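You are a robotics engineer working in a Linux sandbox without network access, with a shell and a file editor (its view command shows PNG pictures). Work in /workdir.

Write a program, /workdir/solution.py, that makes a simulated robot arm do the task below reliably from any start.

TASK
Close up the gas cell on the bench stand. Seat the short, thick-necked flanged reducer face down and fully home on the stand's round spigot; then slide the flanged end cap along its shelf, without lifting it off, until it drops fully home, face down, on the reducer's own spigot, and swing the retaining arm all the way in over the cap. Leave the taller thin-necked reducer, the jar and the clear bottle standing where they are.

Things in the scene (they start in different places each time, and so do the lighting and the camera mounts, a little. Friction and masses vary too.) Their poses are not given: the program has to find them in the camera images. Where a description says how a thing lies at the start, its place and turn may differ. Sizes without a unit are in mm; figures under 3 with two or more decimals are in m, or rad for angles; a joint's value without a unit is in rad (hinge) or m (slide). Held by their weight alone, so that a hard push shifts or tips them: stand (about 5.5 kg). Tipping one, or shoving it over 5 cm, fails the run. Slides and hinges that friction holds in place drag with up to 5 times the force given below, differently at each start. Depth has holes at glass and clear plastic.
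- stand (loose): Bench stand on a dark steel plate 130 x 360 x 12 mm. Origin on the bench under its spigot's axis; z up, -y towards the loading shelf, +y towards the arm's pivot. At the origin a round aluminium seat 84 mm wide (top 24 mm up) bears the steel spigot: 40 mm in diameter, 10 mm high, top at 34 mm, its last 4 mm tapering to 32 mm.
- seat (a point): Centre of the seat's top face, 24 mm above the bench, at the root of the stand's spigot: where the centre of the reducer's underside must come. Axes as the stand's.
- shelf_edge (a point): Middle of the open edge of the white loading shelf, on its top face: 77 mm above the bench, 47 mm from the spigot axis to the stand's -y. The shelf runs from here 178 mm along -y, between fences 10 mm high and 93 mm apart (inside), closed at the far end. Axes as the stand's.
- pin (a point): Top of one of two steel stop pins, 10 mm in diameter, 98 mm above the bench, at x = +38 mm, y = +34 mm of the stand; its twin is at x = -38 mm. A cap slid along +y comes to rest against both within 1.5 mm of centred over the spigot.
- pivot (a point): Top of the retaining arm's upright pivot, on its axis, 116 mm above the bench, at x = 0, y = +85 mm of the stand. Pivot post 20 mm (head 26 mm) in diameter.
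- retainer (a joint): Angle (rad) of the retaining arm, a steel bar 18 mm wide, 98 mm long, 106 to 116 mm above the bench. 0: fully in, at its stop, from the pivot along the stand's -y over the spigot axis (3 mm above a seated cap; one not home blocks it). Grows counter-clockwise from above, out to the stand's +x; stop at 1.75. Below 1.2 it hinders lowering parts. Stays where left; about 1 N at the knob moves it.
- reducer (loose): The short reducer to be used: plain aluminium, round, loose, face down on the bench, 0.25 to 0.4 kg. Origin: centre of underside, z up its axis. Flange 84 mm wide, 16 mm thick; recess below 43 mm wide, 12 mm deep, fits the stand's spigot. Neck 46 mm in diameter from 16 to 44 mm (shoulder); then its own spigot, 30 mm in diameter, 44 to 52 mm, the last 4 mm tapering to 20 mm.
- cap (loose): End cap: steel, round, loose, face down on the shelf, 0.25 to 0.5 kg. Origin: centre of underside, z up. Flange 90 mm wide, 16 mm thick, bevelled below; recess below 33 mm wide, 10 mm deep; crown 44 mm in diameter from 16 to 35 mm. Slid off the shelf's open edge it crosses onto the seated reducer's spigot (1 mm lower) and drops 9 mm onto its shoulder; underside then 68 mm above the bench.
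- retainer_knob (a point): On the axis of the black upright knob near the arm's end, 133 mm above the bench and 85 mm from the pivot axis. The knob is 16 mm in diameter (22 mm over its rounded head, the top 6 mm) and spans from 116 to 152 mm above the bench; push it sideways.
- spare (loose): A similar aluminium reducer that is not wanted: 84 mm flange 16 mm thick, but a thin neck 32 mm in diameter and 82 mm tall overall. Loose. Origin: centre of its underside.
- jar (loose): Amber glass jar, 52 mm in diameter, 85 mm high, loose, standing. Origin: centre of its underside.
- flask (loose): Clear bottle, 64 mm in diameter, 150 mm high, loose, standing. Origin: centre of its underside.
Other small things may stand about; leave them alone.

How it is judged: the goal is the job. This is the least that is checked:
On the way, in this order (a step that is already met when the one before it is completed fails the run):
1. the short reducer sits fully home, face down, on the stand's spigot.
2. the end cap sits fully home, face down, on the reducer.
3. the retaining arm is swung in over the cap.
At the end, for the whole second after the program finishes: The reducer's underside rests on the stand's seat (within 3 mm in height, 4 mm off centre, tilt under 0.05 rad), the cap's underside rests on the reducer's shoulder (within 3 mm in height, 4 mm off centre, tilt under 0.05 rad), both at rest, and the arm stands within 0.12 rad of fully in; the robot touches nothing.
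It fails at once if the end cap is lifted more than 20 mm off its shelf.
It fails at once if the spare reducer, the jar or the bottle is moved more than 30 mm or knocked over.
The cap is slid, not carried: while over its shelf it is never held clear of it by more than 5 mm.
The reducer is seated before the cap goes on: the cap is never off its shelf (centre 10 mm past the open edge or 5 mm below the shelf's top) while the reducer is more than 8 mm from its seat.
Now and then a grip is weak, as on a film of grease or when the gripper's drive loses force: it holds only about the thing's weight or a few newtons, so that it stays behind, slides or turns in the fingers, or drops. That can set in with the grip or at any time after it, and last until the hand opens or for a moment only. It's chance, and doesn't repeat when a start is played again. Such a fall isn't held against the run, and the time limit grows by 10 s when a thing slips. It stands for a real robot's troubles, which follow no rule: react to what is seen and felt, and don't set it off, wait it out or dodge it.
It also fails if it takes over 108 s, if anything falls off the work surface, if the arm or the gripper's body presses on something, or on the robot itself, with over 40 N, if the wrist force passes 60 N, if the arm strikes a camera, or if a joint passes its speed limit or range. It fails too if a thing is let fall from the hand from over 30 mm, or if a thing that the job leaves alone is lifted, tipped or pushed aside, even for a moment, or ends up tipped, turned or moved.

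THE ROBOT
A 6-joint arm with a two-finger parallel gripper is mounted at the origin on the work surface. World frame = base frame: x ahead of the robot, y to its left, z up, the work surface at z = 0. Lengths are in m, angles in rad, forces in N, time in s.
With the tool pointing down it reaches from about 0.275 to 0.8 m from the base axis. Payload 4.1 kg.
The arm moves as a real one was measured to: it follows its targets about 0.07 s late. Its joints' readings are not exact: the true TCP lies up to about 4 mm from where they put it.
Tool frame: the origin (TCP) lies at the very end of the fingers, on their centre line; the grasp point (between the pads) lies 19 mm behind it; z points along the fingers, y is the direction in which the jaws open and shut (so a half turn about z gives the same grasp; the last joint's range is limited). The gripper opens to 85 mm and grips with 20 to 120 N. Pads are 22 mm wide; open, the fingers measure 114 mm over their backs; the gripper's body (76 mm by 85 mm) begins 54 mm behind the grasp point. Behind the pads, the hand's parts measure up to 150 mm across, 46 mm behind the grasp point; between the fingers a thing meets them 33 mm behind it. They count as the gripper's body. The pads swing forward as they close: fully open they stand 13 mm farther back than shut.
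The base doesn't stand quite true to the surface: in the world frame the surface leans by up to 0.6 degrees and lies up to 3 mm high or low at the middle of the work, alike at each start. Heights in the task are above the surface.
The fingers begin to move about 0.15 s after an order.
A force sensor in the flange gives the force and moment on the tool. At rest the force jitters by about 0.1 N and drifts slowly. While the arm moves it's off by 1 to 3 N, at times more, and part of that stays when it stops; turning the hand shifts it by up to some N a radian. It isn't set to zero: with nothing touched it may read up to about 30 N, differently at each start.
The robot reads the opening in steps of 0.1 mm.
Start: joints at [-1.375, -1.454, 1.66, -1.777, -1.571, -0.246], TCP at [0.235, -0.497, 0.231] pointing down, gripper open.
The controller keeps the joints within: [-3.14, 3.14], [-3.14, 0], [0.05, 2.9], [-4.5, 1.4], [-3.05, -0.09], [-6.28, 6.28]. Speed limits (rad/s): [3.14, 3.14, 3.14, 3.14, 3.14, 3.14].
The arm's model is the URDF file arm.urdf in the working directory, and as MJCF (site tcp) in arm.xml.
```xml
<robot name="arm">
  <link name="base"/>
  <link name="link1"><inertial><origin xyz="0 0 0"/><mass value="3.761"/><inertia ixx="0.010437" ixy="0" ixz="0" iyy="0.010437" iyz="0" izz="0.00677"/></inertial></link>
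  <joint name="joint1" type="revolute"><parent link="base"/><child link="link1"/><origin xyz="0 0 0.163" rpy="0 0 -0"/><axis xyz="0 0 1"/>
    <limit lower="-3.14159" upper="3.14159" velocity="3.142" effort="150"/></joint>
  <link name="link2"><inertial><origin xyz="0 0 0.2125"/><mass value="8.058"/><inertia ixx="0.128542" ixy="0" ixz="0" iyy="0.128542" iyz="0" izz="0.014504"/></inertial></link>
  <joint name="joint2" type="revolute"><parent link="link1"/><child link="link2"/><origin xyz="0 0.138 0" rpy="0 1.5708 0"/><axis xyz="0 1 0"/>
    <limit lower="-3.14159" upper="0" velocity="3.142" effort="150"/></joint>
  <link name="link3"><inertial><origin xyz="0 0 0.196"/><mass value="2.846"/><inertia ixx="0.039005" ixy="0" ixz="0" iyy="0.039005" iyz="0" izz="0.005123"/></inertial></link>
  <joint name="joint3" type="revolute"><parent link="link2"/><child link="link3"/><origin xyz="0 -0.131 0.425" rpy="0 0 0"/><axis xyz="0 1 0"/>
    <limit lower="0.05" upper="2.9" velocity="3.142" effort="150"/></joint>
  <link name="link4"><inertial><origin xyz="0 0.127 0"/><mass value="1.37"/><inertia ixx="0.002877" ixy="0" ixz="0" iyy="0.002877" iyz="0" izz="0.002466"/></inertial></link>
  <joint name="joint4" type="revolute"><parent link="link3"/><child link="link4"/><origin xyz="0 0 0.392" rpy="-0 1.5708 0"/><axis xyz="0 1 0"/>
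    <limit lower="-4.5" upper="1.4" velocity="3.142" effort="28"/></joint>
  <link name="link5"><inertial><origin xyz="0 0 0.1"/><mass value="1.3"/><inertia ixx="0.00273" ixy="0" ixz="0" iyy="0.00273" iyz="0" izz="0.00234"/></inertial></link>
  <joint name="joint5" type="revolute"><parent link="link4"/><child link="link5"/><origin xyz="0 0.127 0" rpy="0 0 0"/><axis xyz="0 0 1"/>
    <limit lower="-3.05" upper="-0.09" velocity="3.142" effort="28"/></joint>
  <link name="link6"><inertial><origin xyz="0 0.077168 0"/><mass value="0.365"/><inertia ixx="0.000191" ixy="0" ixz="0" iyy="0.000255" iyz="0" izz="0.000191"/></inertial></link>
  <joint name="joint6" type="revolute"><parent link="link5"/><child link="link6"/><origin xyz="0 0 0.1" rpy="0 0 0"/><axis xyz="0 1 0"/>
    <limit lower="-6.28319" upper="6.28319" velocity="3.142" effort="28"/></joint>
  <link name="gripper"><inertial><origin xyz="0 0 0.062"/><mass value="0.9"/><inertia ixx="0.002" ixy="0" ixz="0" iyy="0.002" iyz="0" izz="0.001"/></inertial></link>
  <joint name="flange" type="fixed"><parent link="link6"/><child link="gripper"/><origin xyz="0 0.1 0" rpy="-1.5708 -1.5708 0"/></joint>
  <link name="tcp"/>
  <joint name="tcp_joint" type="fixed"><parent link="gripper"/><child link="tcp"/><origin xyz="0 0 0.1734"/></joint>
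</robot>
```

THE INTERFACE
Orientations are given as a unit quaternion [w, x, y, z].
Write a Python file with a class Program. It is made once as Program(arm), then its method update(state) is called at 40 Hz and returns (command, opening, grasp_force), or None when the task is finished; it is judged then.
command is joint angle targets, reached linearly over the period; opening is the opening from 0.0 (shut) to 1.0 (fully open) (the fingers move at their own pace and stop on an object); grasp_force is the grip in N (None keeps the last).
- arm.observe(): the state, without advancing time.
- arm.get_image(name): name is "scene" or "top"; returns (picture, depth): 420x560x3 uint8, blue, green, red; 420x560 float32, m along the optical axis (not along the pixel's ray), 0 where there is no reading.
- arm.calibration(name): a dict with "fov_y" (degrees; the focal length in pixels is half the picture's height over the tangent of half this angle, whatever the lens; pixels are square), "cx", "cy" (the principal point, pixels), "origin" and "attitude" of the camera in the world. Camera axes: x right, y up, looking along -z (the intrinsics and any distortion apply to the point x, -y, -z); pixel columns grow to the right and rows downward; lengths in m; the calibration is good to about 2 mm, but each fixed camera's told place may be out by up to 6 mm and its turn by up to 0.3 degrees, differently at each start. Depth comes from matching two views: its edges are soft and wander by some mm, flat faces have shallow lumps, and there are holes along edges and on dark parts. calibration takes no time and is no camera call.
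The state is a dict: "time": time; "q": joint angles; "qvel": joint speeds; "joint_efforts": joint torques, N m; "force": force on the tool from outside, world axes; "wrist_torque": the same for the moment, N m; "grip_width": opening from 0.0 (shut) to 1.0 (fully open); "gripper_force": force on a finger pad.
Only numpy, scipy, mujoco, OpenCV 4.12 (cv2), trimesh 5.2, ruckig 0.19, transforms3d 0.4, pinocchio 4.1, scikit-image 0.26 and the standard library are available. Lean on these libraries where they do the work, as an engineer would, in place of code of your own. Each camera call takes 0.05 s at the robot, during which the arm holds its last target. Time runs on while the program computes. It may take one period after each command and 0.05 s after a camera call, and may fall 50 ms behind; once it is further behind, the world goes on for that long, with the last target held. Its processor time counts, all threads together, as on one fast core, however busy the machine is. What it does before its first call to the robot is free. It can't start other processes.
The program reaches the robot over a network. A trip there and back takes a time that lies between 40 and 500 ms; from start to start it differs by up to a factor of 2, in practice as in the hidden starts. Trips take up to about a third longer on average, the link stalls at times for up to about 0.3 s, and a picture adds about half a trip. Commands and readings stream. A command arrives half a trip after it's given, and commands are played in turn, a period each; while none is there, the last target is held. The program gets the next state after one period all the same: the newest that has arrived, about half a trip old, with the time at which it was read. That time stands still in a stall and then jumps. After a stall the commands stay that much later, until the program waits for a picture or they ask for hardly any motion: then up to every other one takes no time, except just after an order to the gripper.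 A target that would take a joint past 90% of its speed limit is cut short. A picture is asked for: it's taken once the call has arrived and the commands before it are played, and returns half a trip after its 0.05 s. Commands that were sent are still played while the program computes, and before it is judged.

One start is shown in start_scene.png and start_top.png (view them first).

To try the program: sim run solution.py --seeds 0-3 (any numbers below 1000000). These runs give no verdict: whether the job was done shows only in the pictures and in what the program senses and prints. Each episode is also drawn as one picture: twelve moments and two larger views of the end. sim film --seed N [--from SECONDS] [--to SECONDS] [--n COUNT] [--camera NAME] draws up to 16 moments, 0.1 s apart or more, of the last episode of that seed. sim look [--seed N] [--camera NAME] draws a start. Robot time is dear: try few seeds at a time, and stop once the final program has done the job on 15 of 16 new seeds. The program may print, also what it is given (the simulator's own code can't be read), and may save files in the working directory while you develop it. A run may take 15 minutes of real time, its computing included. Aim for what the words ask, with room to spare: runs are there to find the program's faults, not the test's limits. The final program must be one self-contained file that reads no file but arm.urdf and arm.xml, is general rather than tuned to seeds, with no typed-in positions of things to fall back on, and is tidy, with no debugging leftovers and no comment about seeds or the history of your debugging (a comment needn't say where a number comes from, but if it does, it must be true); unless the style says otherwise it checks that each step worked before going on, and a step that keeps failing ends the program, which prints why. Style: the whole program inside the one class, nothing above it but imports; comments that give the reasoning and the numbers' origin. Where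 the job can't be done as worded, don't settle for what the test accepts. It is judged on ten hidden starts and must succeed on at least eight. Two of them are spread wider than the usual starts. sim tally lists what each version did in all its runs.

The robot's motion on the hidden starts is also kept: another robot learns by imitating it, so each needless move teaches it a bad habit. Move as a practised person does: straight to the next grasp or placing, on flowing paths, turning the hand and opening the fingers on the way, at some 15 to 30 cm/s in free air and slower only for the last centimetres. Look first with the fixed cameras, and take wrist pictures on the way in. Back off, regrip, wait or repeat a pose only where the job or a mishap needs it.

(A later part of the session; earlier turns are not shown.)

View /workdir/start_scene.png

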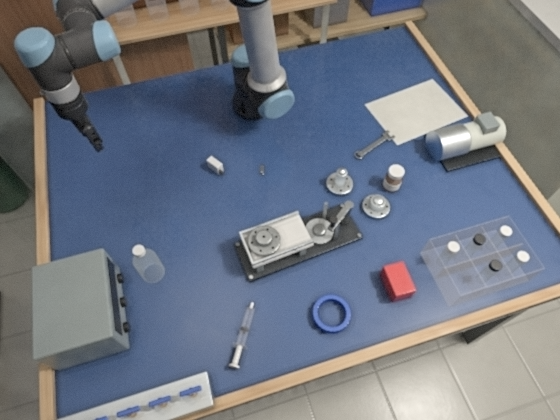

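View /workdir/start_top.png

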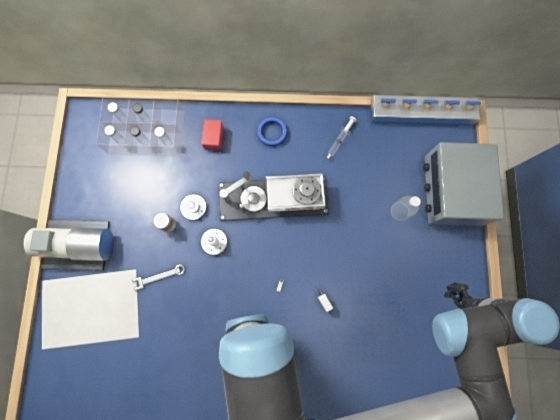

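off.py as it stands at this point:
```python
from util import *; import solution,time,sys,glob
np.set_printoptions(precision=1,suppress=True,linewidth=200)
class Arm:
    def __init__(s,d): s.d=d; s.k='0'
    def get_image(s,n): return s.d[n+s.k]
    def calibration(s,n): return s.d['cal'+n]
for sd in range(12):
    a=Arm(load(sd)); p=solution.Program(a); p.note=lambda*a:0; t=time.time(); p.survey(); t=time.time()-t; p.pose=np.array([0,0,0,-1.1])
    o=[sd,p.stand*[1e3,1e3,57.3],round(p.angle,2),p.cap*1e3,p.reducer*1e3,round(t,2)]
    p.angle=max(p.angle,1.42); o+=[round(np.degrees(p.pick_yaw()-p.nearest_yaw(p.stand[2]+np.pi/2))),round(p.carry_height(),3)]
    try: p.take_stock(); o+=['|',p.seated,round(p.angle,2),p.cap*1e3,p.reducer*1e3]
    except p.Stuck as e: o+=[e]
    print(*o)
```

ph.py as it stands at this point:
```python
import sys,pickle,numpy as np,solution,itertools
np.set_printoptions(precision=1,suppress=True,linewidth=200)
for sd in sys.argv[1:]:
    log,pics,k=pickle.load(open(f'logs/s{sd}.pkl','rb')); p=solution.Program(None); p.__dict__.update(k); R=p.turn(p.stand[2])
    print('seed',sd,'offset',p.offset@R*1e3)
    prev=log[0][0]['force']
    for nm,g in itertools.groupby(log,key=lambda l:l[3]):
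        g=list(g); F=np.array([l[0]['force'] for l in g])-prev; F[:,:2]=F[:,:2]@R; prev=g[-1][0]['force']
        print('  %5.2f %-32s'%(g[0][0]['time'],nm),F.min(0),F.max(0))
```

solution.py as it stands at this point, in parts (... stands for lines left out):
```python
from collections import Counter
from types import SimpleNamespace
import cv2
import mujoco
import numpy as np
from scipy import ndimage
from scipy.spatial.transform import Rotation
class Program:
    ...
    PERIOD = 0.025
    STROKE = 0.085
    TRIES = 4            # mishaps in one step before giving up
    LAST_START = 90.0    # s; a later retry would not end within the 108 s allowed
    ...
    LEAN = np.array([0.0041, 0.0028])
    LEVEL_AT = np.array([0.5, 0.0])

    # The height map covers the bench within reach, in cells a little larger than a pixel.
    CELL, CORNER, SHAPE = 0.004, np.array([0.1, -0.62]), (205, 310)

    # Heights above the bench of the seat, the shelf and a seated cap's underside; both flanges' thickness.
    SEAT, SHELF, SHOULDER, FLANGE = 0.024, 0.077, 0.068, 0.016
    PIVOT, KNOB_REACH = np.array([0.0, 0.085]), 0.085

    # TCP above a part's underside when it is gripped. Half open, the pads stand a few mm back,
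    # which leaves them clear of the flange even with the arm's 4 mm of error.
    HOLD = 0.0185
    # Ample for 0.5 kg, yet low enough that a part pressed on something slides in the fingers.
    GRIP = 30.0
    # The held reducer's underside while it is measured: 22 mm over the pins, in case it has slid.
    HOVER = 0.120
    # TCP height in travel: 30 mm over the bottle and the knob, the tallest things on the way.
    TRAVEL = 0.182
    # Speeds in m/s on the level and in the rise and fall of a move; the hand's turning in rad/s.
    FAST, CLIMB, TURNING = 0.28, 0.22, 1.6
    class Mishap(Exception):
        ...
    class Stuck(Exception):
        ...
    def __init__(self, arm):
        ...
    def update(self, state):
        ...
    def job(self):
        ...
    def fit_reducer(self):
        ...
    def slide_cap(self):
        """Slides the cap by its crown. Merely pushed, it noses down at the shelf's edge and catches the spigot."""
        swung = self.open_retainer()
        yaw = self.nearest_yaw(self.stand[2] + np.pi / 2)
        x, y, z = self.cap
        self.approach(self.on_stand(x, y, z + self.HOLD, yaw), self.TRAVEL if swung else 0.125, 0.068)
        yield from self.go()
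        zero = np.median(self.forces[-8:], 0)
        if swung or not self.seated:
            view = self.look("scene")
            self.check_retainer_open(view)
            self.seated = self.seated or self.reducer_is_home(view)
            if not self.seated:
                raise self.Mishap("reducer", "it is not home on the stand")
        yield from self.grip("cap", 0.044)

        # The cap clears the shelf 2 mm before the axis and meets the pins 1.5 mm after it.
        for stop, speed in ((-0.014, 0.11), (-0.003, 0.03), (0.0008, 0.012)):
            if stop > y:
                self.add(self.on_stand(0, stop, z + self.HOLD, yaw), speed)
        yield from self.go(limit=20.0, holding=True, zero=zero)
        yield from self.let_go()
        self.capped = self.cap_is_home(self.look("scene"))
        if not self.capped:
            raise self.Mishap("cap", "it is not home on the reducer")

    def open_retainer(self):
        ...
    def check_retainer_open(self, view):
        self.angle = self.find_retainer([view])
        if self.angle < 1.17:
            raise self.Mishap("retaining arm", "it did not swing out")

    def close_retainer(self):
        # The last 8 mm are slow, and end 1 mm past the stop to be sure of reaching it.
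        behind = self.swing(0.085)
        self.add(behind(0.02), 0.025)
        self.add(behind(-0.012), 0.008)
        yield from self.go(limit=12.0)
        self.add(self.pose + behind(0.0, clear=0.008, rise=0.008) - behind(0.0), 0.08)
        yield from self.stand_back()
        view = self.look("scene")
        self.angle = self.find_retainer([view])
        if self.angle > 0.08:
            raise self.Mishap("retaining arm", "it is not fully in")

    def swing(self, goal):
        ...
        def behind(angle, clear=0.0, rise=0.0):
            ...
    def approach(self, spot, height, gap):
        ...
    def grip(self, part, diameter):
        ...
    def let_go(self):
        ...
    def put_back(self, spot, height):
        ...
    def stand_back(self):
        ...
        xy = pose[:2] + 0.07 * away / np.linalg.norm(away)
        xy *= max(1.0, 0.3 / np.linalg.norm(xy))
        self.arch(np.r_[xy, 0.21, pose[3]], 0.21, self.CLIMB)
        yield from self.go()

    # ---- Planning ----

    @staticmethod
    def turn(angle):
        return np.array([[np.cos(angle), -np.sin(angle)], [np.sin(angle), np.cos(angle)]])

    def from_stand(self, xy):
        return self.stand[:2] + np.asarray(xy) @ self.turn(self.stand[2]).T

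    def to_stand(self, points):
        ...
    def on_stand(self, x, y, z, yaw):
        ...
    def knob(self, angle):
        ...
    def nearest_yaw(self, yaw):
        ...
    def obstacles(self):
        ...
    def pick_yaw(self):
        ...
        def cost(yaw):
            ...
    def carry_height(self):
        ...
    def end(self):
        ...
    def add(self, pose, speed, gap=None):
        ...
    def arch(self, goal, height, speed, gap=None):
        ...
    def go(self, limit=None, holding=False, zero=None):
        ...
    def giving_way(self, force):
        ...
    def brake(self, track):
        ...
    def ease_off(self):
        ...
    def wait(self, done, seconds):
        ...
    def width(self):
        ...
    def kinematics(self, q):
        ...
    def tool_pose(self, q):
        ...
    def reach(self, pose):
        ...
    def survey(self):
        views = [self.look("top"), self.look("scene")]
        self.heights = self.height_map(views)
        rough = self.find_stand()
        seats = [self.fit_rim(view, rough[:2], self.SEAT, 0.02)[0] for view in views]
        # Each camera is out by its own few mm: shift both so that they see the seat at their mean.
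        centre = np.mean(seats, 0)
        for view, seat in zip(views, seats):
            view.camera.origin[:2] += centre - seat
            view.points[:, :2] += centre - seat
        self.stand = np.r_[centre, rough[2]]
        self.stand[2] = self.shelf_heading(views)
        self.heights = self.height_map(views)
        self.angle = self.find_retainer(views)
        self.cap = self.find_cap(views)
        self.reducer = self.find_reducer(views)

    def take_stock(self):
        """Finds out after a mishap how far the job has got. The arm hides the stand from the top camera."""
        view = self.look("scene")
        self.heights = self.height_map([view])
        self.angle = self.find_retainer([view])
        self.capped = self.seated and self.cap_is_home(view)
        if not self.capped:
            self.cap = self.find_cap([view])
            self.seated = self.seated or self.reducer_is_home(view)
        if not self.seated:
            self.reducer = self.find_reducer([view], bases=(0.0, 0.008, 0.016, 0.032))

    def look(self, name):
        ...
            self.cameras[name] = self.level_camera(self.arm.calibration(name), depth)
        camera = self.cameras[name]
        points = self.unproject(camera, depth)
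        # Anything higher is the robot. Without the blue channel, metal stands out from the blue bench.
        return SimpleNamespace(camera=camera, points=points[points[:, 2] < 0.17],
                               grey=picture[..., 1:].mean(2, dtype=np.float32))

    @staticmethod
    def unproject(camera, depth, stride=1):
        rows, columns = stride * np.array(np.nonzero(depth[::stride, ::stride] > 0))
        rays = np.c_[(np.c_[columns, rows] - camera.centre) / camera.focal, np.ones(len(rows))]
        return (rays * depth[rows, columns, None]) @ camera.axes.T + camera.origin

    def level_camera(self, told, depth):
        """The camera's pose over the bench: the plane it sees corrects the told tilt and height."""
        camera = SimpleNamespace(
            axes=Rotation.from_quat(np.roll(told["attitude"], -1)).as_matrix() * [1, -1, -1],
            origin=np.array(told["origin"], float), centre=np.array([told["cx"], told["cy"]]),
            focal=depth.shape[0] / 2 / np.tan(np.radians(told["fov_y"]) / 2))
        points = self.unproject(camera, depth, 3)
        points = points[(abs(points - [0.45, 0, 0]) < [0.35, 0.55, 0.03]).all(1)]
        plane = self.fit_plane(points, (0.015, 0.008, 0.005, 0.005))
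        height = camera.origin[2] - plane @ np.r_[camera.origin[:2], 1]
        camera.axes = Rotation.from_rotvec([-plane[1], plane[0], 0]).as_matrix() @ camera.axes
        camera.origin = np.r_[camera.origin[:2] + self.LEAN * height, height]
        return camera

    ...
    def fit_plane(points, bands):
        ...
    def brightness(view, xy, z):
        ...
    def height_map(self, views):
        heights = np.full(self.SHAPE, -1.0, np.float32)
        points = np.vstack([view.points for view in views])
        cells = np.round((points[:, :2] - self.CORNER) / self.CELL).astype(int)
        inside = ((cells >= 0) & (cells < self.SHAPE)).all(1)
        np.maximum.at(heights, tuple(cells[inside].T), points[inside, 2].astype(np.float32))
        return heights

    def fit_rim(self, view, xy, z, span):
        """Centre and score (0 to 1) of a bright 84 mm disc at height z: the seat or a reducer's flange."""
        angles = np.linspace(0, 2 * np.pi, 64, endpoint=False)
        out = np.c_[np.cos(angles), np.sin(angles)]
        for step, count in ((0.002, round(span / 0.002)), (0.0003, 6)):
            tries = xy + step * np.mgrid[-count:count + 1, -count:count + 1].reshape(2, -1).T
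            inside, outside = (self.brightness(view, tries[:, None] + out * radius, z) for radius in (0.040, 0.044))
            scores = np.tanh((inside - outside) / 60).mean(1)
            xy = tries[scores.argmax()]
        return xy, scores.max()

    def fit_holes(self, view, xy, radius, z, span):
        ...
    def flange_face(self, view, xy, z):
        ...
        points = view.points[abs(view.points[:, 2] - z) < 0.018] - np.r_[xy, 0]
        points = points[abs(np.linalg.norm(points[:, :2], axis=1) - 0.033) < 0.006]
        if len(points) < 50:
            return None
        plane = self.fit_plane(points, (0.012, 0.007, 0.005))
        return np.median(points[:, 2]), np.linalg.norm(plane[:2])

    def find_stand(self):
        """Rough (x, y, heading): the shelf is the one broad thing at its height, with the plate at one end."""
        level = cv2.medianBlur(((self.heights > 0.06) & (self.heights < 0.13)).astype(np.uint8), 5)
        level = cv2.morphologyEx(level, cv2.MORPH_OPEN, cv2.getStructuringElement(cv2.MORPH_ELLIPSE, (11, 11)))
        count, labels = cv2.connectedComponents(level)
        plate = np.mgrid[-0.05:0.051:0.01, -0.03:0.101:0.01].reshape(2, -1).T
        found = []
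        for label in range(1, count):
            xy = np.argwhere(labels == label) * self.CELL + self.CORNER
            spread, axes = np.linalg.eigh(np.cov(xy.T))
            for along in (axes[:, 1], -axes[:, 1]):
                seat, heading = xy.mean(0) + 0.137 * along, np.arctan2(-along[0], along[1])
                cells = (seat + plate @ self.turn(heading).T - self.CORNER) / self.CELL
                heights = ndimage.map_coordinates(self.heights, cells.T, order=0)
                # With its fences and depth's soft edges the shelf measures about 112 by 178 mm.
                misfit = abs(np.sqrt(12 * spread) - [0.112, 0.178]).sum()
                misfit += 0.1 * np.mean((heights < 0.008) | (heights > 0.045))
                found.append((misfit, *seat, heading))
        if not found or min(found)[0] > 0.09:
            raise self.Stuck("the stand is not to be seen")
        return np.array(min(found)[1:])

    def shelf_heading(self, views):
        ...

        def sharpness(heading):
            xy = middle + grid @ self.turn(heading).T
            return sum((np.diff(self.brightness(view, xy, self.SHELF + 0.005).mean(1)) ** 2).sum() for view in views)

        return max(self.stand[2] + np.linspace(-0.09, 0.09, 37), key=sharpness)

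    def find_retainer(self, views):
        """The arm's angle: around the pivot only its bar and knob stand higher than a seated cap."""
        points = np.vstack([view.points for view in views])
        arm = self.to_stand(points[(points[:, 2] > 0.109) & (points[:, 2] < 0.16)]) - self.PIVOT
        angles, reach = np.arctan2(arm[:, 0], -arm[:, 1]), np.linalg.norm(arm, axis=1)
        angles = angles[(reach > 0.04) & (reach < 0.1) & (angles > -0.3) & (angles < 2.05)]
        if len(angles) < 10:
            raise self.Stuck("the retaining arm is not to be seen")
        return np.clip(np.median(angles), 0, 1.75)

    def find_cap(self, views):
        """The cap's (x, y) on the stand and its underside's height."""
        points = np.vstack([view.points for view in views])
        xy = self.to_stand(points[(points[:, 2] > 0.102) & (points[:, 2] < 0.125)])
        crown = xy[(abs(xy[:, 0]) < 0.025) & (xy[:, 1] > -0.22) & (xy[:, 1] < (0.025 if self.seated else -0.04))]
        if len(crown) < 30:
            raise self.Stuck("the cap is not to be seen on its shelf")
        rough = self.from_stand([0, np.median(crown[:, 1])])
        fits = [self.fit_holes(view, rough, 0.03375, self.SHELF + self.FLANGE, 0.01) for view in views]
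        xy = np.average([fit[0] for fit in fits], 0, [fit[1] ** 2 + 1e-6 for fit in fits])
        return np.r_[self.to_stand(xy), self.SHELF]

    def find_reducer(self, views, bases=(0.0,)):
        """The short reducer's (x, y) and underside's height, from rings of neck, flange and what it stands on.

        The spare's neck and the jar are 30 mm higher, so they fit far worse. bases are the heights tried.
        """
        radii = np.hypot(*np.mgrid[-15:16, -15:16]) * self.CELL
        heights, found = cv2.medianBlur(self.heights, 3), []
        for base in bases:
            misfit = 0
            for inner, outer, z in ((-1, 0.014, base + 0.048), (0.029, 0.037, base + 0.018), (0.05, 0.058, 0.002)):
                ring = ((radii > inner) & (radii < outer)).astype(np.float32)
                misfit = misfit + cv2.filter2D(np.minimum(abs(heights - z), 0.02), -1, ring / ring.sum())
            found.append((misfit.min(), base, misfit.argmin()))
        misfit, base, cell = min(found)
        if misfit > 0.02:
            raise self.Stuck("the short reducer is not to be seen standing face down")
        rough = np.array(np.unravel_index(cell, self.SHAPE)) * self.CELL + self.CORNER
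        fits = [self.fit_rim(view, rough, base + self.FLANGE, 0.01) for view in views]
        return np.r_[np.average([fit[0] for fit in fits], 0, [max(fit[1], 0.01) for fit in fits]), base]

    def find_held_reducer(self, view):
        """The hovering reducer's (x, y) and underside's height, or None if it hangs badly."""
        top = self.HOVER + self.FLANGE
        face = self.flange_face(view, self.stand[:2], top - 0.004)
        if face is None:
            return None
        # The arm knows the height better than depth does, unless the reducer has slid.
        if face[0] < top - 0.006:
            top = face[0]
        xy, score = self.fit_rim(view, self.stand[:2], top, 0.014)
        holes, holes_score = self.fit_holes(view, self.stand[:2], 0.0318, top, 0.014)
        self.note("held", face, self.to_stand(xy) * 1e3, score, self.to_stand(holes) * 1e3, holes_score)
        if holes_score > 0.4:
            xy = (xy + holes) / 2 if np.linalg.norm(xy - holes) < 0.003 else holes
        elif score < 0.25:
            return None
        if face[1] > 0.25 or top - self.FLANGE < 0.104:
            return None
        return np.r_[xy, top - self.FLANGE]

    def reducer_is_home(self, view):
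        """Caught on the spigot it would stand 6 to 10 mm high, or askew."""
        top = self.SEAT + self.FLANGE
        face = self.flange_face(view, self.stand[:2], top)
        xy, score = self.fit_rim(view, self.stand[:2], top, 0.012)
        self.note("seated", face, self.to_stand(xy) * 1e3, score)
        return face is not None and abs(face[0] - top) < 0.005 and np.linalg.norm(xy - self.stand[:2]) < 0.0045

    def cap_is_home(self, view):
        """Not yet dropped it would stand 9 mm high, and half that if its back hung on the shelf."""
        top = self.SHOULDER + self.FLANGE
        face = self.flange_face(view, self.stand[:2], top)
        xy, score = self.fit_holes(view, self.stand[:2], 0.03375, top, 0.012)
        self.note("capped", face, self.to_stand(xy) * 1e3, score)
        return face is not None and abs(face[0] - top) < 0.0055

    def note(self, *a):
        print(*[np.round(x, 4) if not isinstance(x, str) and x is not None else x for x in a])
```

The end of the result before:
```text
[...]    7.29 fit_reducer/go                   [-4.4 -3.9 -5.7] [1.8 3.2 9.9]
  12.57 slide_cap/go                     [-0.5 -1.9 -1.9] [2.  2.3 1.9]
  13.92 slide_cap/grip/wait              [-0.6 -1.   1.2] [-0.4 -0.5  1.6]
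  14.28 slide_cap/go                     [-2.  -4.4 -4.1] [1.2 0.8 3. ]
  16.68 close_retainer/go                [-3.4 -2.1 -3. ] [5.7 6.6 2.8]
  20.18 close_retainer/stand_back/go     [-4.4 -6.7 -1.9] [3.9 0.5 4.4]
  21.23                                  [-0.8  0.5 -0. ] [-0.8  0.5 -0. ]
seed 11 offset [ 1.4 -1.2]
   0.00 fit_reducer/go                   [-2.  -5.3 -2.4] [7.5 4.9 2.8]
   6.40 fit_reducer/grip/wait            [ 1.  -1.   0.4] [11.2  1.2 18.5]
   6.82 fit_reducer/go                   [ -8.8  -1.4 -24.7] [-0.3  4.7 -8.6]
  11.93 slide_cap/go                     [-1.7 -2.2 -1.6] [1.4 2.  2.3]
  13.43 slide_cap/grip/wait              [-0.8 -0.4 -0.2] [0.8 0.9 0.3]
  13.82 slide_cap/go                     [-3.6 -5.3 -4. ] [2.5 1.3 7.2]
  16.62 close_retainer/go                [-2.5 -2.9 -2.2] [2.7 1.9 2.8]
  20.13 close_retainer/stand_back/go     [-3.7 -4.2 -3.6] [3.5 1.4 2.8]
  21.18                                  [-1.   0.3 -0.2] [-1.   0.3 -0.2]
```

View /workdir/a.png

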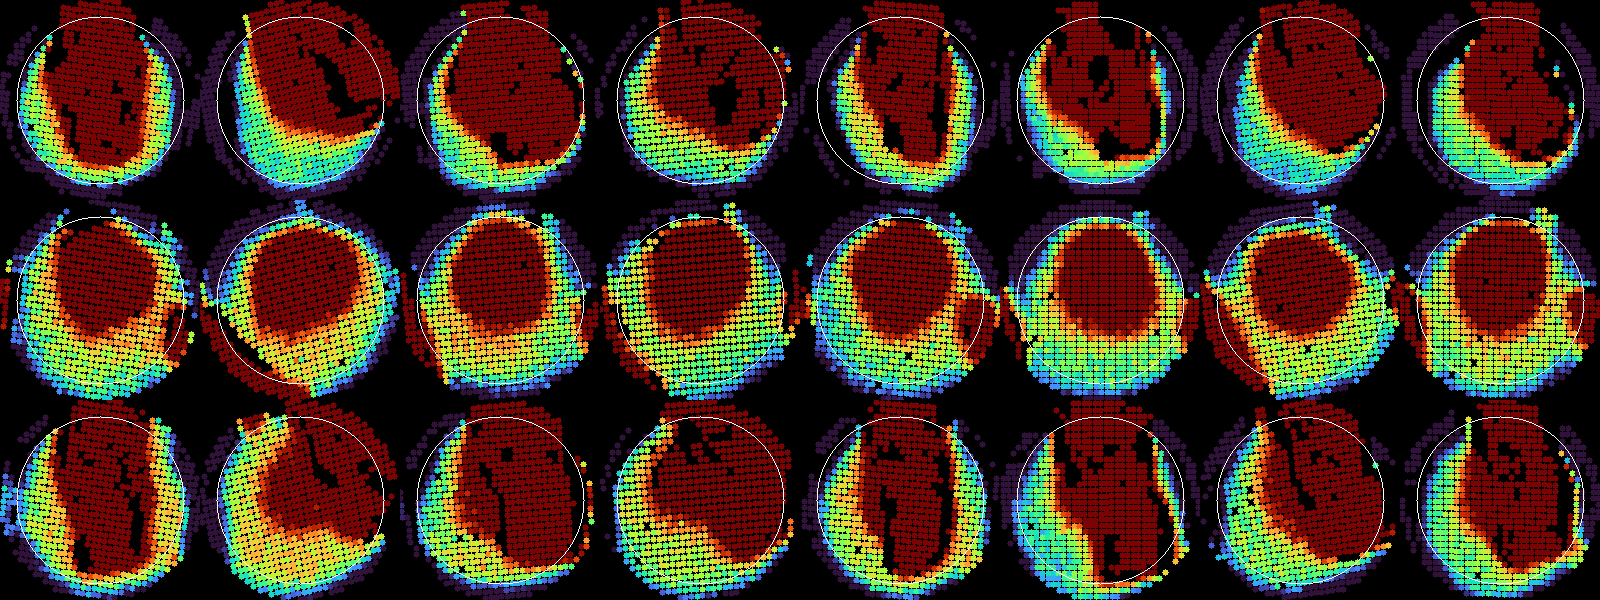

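```bash
cd /workdir; python3 - <<'E'
s=open('solution.py').read()
def rep(a,b):
    global s
    assert s.count(a)==1,(a,s.count(a)); s=s.replace(a,b)
def between(a,b,new):
    global s
    i=s.index(a); j=s.index(b,i) if b else len(s); s=s[:i]+new+s[j:]
between("    def fit_rim(","    def find_stand(",'''    def fit_flange(self, view, xy, z, span, rim=None, holes=None):
        """Centre, within span of xy, of a level face at height z, and the fit's score.

        rim and holes are the radii of its bright edge and of its six dark bolt holes; each scores up to 1.
        Glare can wash out the holes and a bright background the rim, so a reducer is found by both.
        """
        step = 0.0005
        count = round(span / step)
        half = count + round(0.046 / step)
        patch = self.brightness(view, xy + step * np.moveaxis(np.mgrid[-half:half + 1, -half:half + 1], 0, -1), z)

        def around(image, radius, angles):
            centres = half + radius / step * np.c_[np.cos(angles), np.sin(angles)]
            return np.array([cv2.getRectSubPix(image, (2 * count + 1,) * 2, centre) for centre in centres])

        scores = 0
        if rim:
            angles = np.radians(np.arange(0, 360, 6))
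            drop = around(patch, rim - 0.002, angles) - around(patch, rim + 0.002, angles)
            scores += np.tanh(drop / 60).mean(0)
        if holes:
            # The Hessian's smaller eigenvalue is positive in a dark spot, but not along an edge.
            smooth = cv2.GaussianBlur(patch, (0, 0), 4)
            xx, mixed, yy = (cv2.Sobel(smooth, -1, *order) for order in ((2, 0), (1, 1), (0, 2)))
            spots = np.tanh(np.maximum((xx + yy) / 2 - np.hypot((xx - yy) / 2, mixed), 0) / 2)
            ring = around(spots, holes, np.radians(np.arange(0, 360, 2)))
            scores += ring.reshape(6, 30, *ring.shape[1:]).mean(0).max(0)
        return xy + step * (np.array(np.unravel_index(scores.argmax(), scores.shape)) - count), scores.max()

    def fit_in_views(self, views, xy, z, span, **radii):
        centres, scores = zip(*(self.fit_flange(view, xy, z, span, **radii) for view in views))
        return np.average(centres, 0, np.maximum(scores, 0.01)), max(scores)

    @staticmethod
    def flange_height(view, xy, z):
        """Height by depth, good to about 2 mm, of a flange's top face near z; 0 if there is none."""
        points = view.points[abs(view.points[:, 2] - z) < 0.018]
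        heights = points[abs(np.linalg.norm(points[:, :2] - xy, axis=1) - 0.033) < 0.006, 2]
        return np.median(heights) if len(heights) >= 30 else 0.0

''')
between("    def find_retainer(",None,'''    def find_retainer(self, views):
        """The arm's angle: around the pivot only its bar and knob stand higher than a seated cap."""
        points = np.vstack([view.points for view in views])
        points = points[(points[:, 2] > 0.109) & (points[:, 2] < 0.16)]
        xy = self.to_stand(points)
        if self.seated and not self.capped:
            # The crown of a cap that has not dropped is as high as the bar.
            xy = xy[(abs(xy[:, 0]) > 0.03) | (xy[:, 1] > 0.03) | (points[:, 2] > 0.122)]
        arm = xy - self.PIVOT
        angles, reach = np.arctan2(arm[:, 0], -arm[:, 1]), np.linalg.norm(arm, axis=1)
        angles = angles[(reach > 0.04) & (reach < 0.1) & (angles > -0.3) & (angles < 2.05)]
        if len(angles) < 10:
            raise self.Stuck("the retaining arm is not to be seen")
        return np.clip(np.median(angles), 0, 1.75)

    def find_cap(self, views):
        """The cap's (x, y) on the stand, while it has not dropped. Its crown's top is at 112 mm."""
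        points = np.vstack([view.points for view in views])
        xy = self.to_stand(points[(points[:, 2] > 0.102) & (points[:, 2] < 0.125)])
        crown = xy[(abs(xy[:, 0]) < 0.025) & (xy[:, 1] > -0.22) & (xy[:, 1] < (0.025 if self.seated else -0.04))]
        if len(crown) < 30:
            raise self.Stuck("the cap is not to be seen on its shelf")
        rough = self.from_stand([0, np.median(crown[:, 1])])
        return self.to_stand(self.fit_in_views(views, rough, self.SHELF + self.FLANGE, 0.01, **self.CAP_FACE)[0])

    def find_reducer(self, views, bases=(0.0,)):
        """The short reducer's (x, y) and underside's height; bases are the heights tried.

        It is matched by rings of neck, flange and the bench or plate around it. The spare's neck and
        the jar are 30 mm higher, so they fit far worse.
        """
        radii = np.hypot(*np.mgrid[-15:16, -15:16]) * self.CELL
        heights, found = cv2.medianBlur(self.heights, 3), []
        for base in bases:
            misfit = 0
            for inner, outer, z in ((-1, 0.014, base + 0.048), (0.029, 0.037, base + 0.018),
                                    (0.05, 0.058, min(base, 0.012) + 0.002)):
                ring = ((radii > inner) & (radii < outer)).astype(np.float32)
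                misfit = misfit + cv2.filter2D(np.minimum(abs(heights - z), 0.02), -1, ring / ring.sum())
            found.append((misfit.min(), base, misfit.argmin()))
        misfit, base, cell = min(found)
        rough = np.array(np.unravel_index(cell, self.SHAPE)) * self.CELL + self.CORNER
        xy, score = self.fit_in_views(views, rough, base + self.FLANGE, 0.01, **self.REDUCER_FACE)
        self.note("reducer", misfit, base, score)
        if misfit > 0.021 or score < 0.45:
            raise self.Stuck("the short reducer is not to be seen standing face down")
        return np.r_[xy, base]

    def find_held_reducer(self, view):
        """The hovering reducer's (x, y) and underside's height, or None if it hangs badly."""
        top = self.HOVER + self.FLANGE
        # The soft edges of so narrow a face make depth read 3 mm low (measured). The arm knows the
        # height better than depth does, unless the reducer has clearly slid.
        seen = self.flange_height(view, self.stand[:2], top - 0.006) + 0.003
        if seen < top - 0.005:
            top = seen
        xy, score = self.fit_flange(view, self.stand[:2], top, 0.014, **self.REDUCER_FACE)
        self.note("held", seen, self.to_stand(xy) * 1e3, score)
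        if score < 0.45 or top - self.FLANGE < 0.104:
            return None
        return np.r_[xy, top - self.FLANGE]

    def reducer_is_home(self, view):
        """Caught on the spigot it would stand 6 to 10 mm high and off centre."""
        top = self.SEAT + self.FLANGE
        xy, score = self.fit_flange(view, self.stand[:2], top, 0.012, **self.REDUCER_FACE)
        height = self.flange_height(view, self.stand[:2], top)
        self.note("seated", height, self.to_stand(xy) * 1e3, score)
        return score > 0.45 and abs(height - top) < 0.005 and np.linalg.norm(xy - self.stand[:2]) < 0.0045

    def cap_is_home(self, view):
        """Not yet dropped it would stand 9 mm high; with its back on the shelf, some mm short of the axis."""
        top = self.SHOULDER + self.FLANGE
        xy, score = self.fit_flange(view, self.stand[:2], top, 0.012, **self.CAP_FACE)
        x, y = self.to_stand(xy)
        height = self.flange_height(view, self.stand[:2], top)
        self.note("capped", height, self.to_stand(xy) * 1e3, score)
        return score > 0.33 and abs(height - top) < 0.006 and abs(x) < 0.005 and -0.0035 < y < 0.006

    def note(self, *a):
        print(*[np.round(x, 4) if not isinstance(x, str) and x is not None else x for x in a])
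''')
rep("self.fit_rim(view, rough[:2], self.SEAT, 0.02)[0]","self.fit_flange(view, rough[:2], self.SEAT, 0.02, rim=0.042)[0]")
rep("""    PIVOT, KNOB_REACH = np.array([0.0, 0.085]), 0.085
""","""    PIVOT, KNOB_REACH = np.array([0.0, 0.085]), 0.085
    # Radii to look for on the flanges; those of the bolt circles were measured in pictures.
    # The cap's rim is no guide: it is now lighter, now darker than the shelf.
    REDUCER_FACE = {"rim": 0.042, "holes": 0.0318}
    CAP_FACE = {"holes": 0.0338}
""")
rep("GRIP = 30.0","GRIP = 25.0")
rep("x, y, z = self.cap\n","x, y = self.cap\n        z = self.SHELF + self.HOLD\n")
rep("self.on_stand(x, y, z + self.HOLD, yaw)","self.on_stand(x, y, z, yaw)")
rep("self.on_stand(0, stop, z + self.HOLD, yaw)","self.on_stand(0, stop, z, yaw)")
between("        plane = self.fit_plane(points, (0.015","        height = camera.origin[2]",'''        design, plane = np.c_[points[:, :2], np.ones(len(points))], np.array([0, 0, np.median(points[:, 2])])
        for band in (0.015, 0.008, 0.005, 0.005):
            keep = abs(points[:, 2] - design @ plane) < band
            plane = np.linalg.lstsq(design[keep], points[keep, 2], rcond=None)[0]
''')
between("    @staticmethod\n    def fit_plane","    @staticmethod\n    def brightness","")
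rep("""        self.angle = self.find_retainer([view])
        self.capped = self.seated and self.cap_is_home(view)
        if not self.capped:
""","""        self.capped = self.seated and self.cap_is_home(view)
        self.angle = self.find_retainer([view])
        if not self.capped:
""")
rep("""        view = self.look("scene")
        self.angle = self.find_retainer([view])
        if self.angle > 0.08:""","""        self.angle = self.find_retainer([self.look("scene")])
        self.note("angle", self.angle)
        if self.angle > 0.08:""")
open('solution.py','w').write(s)
E
cat > v8.py <<'E'
import pickle,numpy as np,solution,sys,time
from types import SimpleNamespace as NS
np.set_printoptions(precision=1,suppress=True,linewidth=220)
for sd in sys.argv[1:]:
    log,pics,k=pickle.load(open(f'logs/s{sd}.pkl','rb')); p=solution.Program(None); p.__dict__.update(k); out=[]
    p.note=lambda n,*a: out.append(n[:4]+' '+' '.join(str(x) if isinstance(x,np.ndarray) else '%.3f'%x for x in a))
    def V(i):
        n,_,(im,d),cal,pose=pics[i]; p.arm=NS(get_image=lambda n:(im,d)); return p.look(n)
    v=V(-4); t=time.time(); p.find_held_reducer(v); t=time.time()-t
    a=[p.reducer_is_home(V(-3)),p.cap_is_home(V(-2)),p.cap_is_home(V(-1))]; ang=p.find_retainer([V(-1)])
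    v=V(1); p.heights=p.height_map([v]); r=p.find_reducer([v],(0,.008,.016,.032))
    print(sd,*out,'ang %.3f t %.3f'%(ang,t),all(a),sep=' | '); out.clear()
    n=[p.reducer_is_home(V(1)),p.cap_is_home(V(1)),p.cap_is_home(V(-3)),p.find_held_reducer(V(-3)) is not None]
    i,j=((r[:2]-p.CORNER)/p.CELL).astype(int); p.heights[i-12:i+13,j-12:j+13]=0
    try: p.find_reducer([v],(0,.008,.016,.032)); n.append(True)
    except p.Stuck: n.append(False)
    print('      NEG',any(n),*out,sep=' | ')
    F=np.array([l[0]['force'] for l in log]); g={}
    cnt=0
    for i,l in enumerate(log):
        cnt=cnt+1 if i and l[3]==log[i-1][3] else 0
        if cnt>16 and l[3] in('close_retainer/go','slide_cap/go'): g[l[3]]=max(g.get(l[3],0),round(float(np.linalg.norm(F[i]-F[i-17:i-13].mean(0))),1))
    print('      ',g)
E
python3 v8.py 0 1 2 3 4 5 6 7 8 9 10 11; python3 off.py
```

```text
0 | held 0.139 [3.7 2.2] 1.067 | seat 0.042 [-1.5 -0.3] 1.211 | capp 0.087 [-1.3 -1.2] 0.461 | capp 0.086 [-1.  -0.2] 0.685 | redu 0.011 0.000 1.527 | ang 0.049 t 0.018 | True
      NEG | False | seat 0.026 [ 8.1 -0.1] 0.798 | capp 0.000 [ -9.9 -10.3] 0.190 | capp 0.000 [ 4.5 -2.8] 0.278 | held 0.003 [-14.6   2.1] 0.490 | redu 0.026 0.008 0.201
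       {'slide_cap/go': 7.5, 'close_retainer/go': 5.7}
1 | held 0.134 [-1.5  0.3] 0.819 | seat 0.043 [ 0.1 -2.1] 1.349 | capp 0.087 [ 0.2 -1.6] 0.575 | capp 0.085 [ 0.3 -1.1] 0.774 | redu 0.013 0.000 1.390 | ang 0.053 t 0.011 | True
      NEG | False | seat 0.027 [ 6.4 -6.7] 0.784 | capp 0.000 [ 2.5 -6. ] 0.311 | capp 0.000 [-9.7 13.9] 0.346 | held 0.003 [-12.   12.3] 0.880 | redu 0.028 0.000 0.935
       {'slide_cap/go': 11.7, 'close_retainer/go': 6.2}
2 | held 0.138 [ 2.1 -0.2] 0.828 | seat 0.041 [-1.1  0.8] 1.015 | capp 0.084 [-2.  -0.3] 0.650 | capp 0.084 [-2.  -0.3] 0.599 | redu 0.009 0.000 1.427 | ang 0.034 t 0.012 | True
      NEG | False | seat 0.026 [ 8.  -2.2] 0.523 | capp 0.000 [13.8 -9.9] 0.190 | capp 0.000 [11.8  1.9] 0.256 | held 0.003 [-15.9  10.6] 0.479 | redu 0.026 0.008 0.250
       {'slide_cap/go': 6.1, 'close_retainer/go': 8.5}
3 | held 0.136 [1.5 1. ] 0.656 | seat 0.040 [-1.  0.] 1.042 | capp 0.085 [-1.5  0.5] 0.479 | capp 0.084 [-1.5 -0.5] 0.580 | redu 0.017 0.000 0.928 | ang 0.037 t 0.010 | True
      NEG | False | seat 0.026 [ 8.4 -4.8] 0.653 | capp 0.000 [  2.1 -12.1] 0.207 | capp 0.000 [  5.1 -11.7] 0.294 | held 0.003 [-6.   0.2] 0.392 | redu 0.028 0.032 0.375
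       {'slide_cap/go': 5.9, 'close_retainer/go': 7.5}
4 | held 0.138 [-2.9  2. ] 1.164 | seat 0.040 [-0.6  0.4] 1.512 | capp 0.084 [-1.4  2.3] 0.560 | capp 0.084 [-0.7  1.4] 0.581 | redu 0.017 0.000 1.133 | ang 0.057 t 0.010 | True
      NEG | False | seat 0.026 [9.  0.5] 0.790 | capp 0.000 [12.8 -3.9] 0.144 | capp 0.000 [8.1 2.9] 0.250 | held 0.003 [-14.8   3.5] 0.487 | redu 0.027 0.008 0.213
       {'slide_cap/go': 5.8, 'close_retainer/go': 4.4}
5 | held 0.135 [0.2 3. ] 0.899 | seat 0.039 [-1.1  0.9] 1.333 | capp 0.081 [-1.   0.4] 0.634 | capp 0.082 [-1.  -0.6] 0.771 | redu 0.011 0.000 1.001 | ang 0.053 t 0.010 | True
      NEG | False | seat 0.025 [ 6.6 -0.9] 0.650 | capp 0.000 [8.7 9.8] 0.209 | capp 0.000 [ 2.5 -0.3] 0.307 | held 0.003 [-14.4   4.2] 0.717 | redu 0.027 0.008 0.272
       {'slide_cap/go': 7.3, 'close_retainer/go': 4.7}
6 | held 0.132 [-0.5  1. ] 0.628 | seat 0.041 [ 0.6 -1.5] 1.235 | capp 0.082 [ 0.5 -0.5] 0.577 | capp 0.083 [ 1.  -0.5] 0.733 | redu 0.012 0.000 1.344 | ang 0.068 t 0.010 | True
      NEG | False | seat 0.026 [ 7.7 -4.2] 0.731 | capp 0.000 [ -3.  -11.1] 0.154 | capp 0.000 [ 2.9 -7.9] 0.254 | held 0.003 [-14.4   7.8] 0.832 | redu 0.025 0.000 0.990
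       {'slide_cap/go': 9.9, 'close_retainer/go': 6.1}
7 | held 0.134 [-2.1  0.8] 1.000 | seat 0.041 [-1.1  0.9] 1.316 | capp 0.082 [-0.9 -1.1] 0.605 | capp 0.083 [-1.4 -0.7] 0.568 | redu 0.014 0.000 1.034 | ang 0.051 t 0.011 | True
      NEG | False | seat 0.026 [ 8.3 -2.6] 0.549 | capp 0.000 [ 5.1 -9.5] 0.309 | capp 0.000 [10.5  0.2] 0.288 | held 0.003 [-14.9   6.9] 0.507 | redu 0.025 0.000 0.746
       {'slide_cap/go': 8.6, 'close_retainer/go': 10.8}
8 | held 0.134 [0. 0.] 0.839 | seat 0.041 [-0.9  1.1] 1.289 | capp 0.083 [-1.5  0.2] 0.478 | capp 0.084 [-2.1 -0.8] 0.642 | redu 0.012 0.000 1.234 | ang 0.071 t 0.010 | True
      NEG | False | seat 0.025 [ 7.1 -3.8] 0.618 | capp 0.000 [ -2.2 -10.3] 0.195 | capp 0.000 [  0.2 -12.1] 0.275 | held 0.003 [-12.9  11. ] 0.417 | redu 0.027 0.000 0.879
       {'slide_cap/go': 4.9, 'close_retainer/go': 7.5}
9 | held 0.135 [ 0.4 -0.6] 0.701 | seat 0.040 [-1.5 -0.3] 0.964 | capp 0.084 [-2.3 -2.3] 0.481 | capp 0.085 [-2.1 -0.8] 0.631 | redu 0.014 0.000 1.350 | ang 0.055 t 0.010 | True
      NEG | False | seat 0.025 [ 8.9 -1.5] 0.590 | capp 0.000 [0.3 7.5] 0.184 | capp 0.000 [ 6.5 -0.7] 0.274 | held 0.003 [-2.1 12.8] 0.383 | redu 0.026 0.000 0.917
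       {'slide_cap/go': 7.2, 'close_retainer/go': 10.0}
10 | held 0.135 [-0.4  2.5] 1.136 | seat 0.041 [-1.6  0.3] 1.423 | capp 0.083 [-0.9 -0.6] 0.682 | capp 0.084 [-1.  -0.1] 0.799 | redu 0.020 0.000 0.814 | ang 0.042 t 0.011 | True
      NEG | False | seat 0.025 [ 8.2 -0.8] 0.738 | capp 0.000 [ 12.1 -10.4] 0.201 | capp 0.000 [2.8 1.9] 0.256 | held 0.003 [-14.6   3.5] 0.781 | redu 0.026 0.000 0.984
       {'slide_cap/go': 5.2, 'close_retainer/go': 6.9}
11 | held 0.136 [-1.2  0.8] 0.992 | seat 0.038 [-2.1  0.1] 1.113 | capp 0.085 [-0.1  0.5] 0.642 | capp 0.084 [-0.6  0.4] 0.695 | redu 0.009 0.000 1.324 | ang 0.065 t 0.010 | True
      NEG | False | seat 0.025 [ 9.6 -2.3] 0.468 | capp 0.000 [-13.3   5.6] 0.187 | capp 0.000 [ 8.8 -6.5] 0.247 | held 0.003 [-8.4 -9.2] 0.347 | redu 0.025 0.000 0.108
       {'slide_cap/go': 6.8, 'close_retainer/go': 4.6}
0 [ 558.2 -135.4   -9.7] 1.18 [   0.5 -156.7] [595.7 140.5   0. ] 0.2 5 0.141 | False 1.18 [   0.3 -156.4] [595.5 140.    0. ]
1 [628.8  71.1  10.1] 0.46 [   0.4 -121.4] [547.2 295.3   0. ] 0.19 -15 0.141 | False 0.48 [   0.3 -121.7] [547.  295.5   0. ]
2 [600.8  -1.4  -9.3] 0.87 [   0. -161.] [661.5 208.4   0. ] 0.2 40 0.141 | False 0.89 [  -0.5 -160.2] [661. 207.   0.]
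3 [517.   19.3   1.4] 0.14 [   1.  -141.8] [489.6 264.8   0. ] 0.19 0 0.141 | False 0.14 [   1.  -141.8] [489.  264.5   0. ]
4 [560.3 -78.7 -10. ] 0.9 [   0.4 -122.7] [583.7 292.7   0. ] 0.18 0 0.141 | False 0.92 [   0.4 -122.5] [582.5 293.    0. ]
5 [622.2 -87.1  -5. ] 0.09 [  -0.2 -146.4] [596.  322.4   0. ] 0.2 0 0.141 | False 0.1 [   0.5 -146.9] [594.5 323.    0. ]
6 [601.6  28.6  -2.7] 1.36 [   0.7 -130.4] [428.2  49.1   0. ] 0.19 0 0.12 | False 1.36 [   0.5 -130.5] [428.5  48.5   0. ]
7 [568.7 -59.2  -6.4] 0.44 [   0.4 -172. ] [421.1 196.5   0. ] 0.22 0 0.141 | False 0.44 [  -0.3 -172.4] [422.  196.5   0. ]
8 [629.1 -73.2   6.2] 1.23 [   0.4 -144.8] [584.8 232.1   0. ] 0.2 0 0.141 | False 1.21 [   0.3 -144.9] [584.5 233.    0. ]
9 [ 510.1 -183.     6.4] 1.04 [  -0.1 -119.2] [376.1 243.7   0. ] 0.18 0 0.141 | False 1.05 [  -0.2 -120.3] [375.5 244.    0. ]
10 [635.7 -84.4  -8.1] 0.75 [  -0.5 -129.3] [405.4 264.5   0. ] 0.2 0 0.141 | False 0.78 [  -0.4 -129.7] [403.  266.5   0. ]
11 [455.2  32.9 -10.8] 0.2 [   0.9 -168.2] [586.5 253.7   0. ] 0.18 0 0.177 | False 0.21 [   0.3 -168.4] [586. 254.   0.]
```

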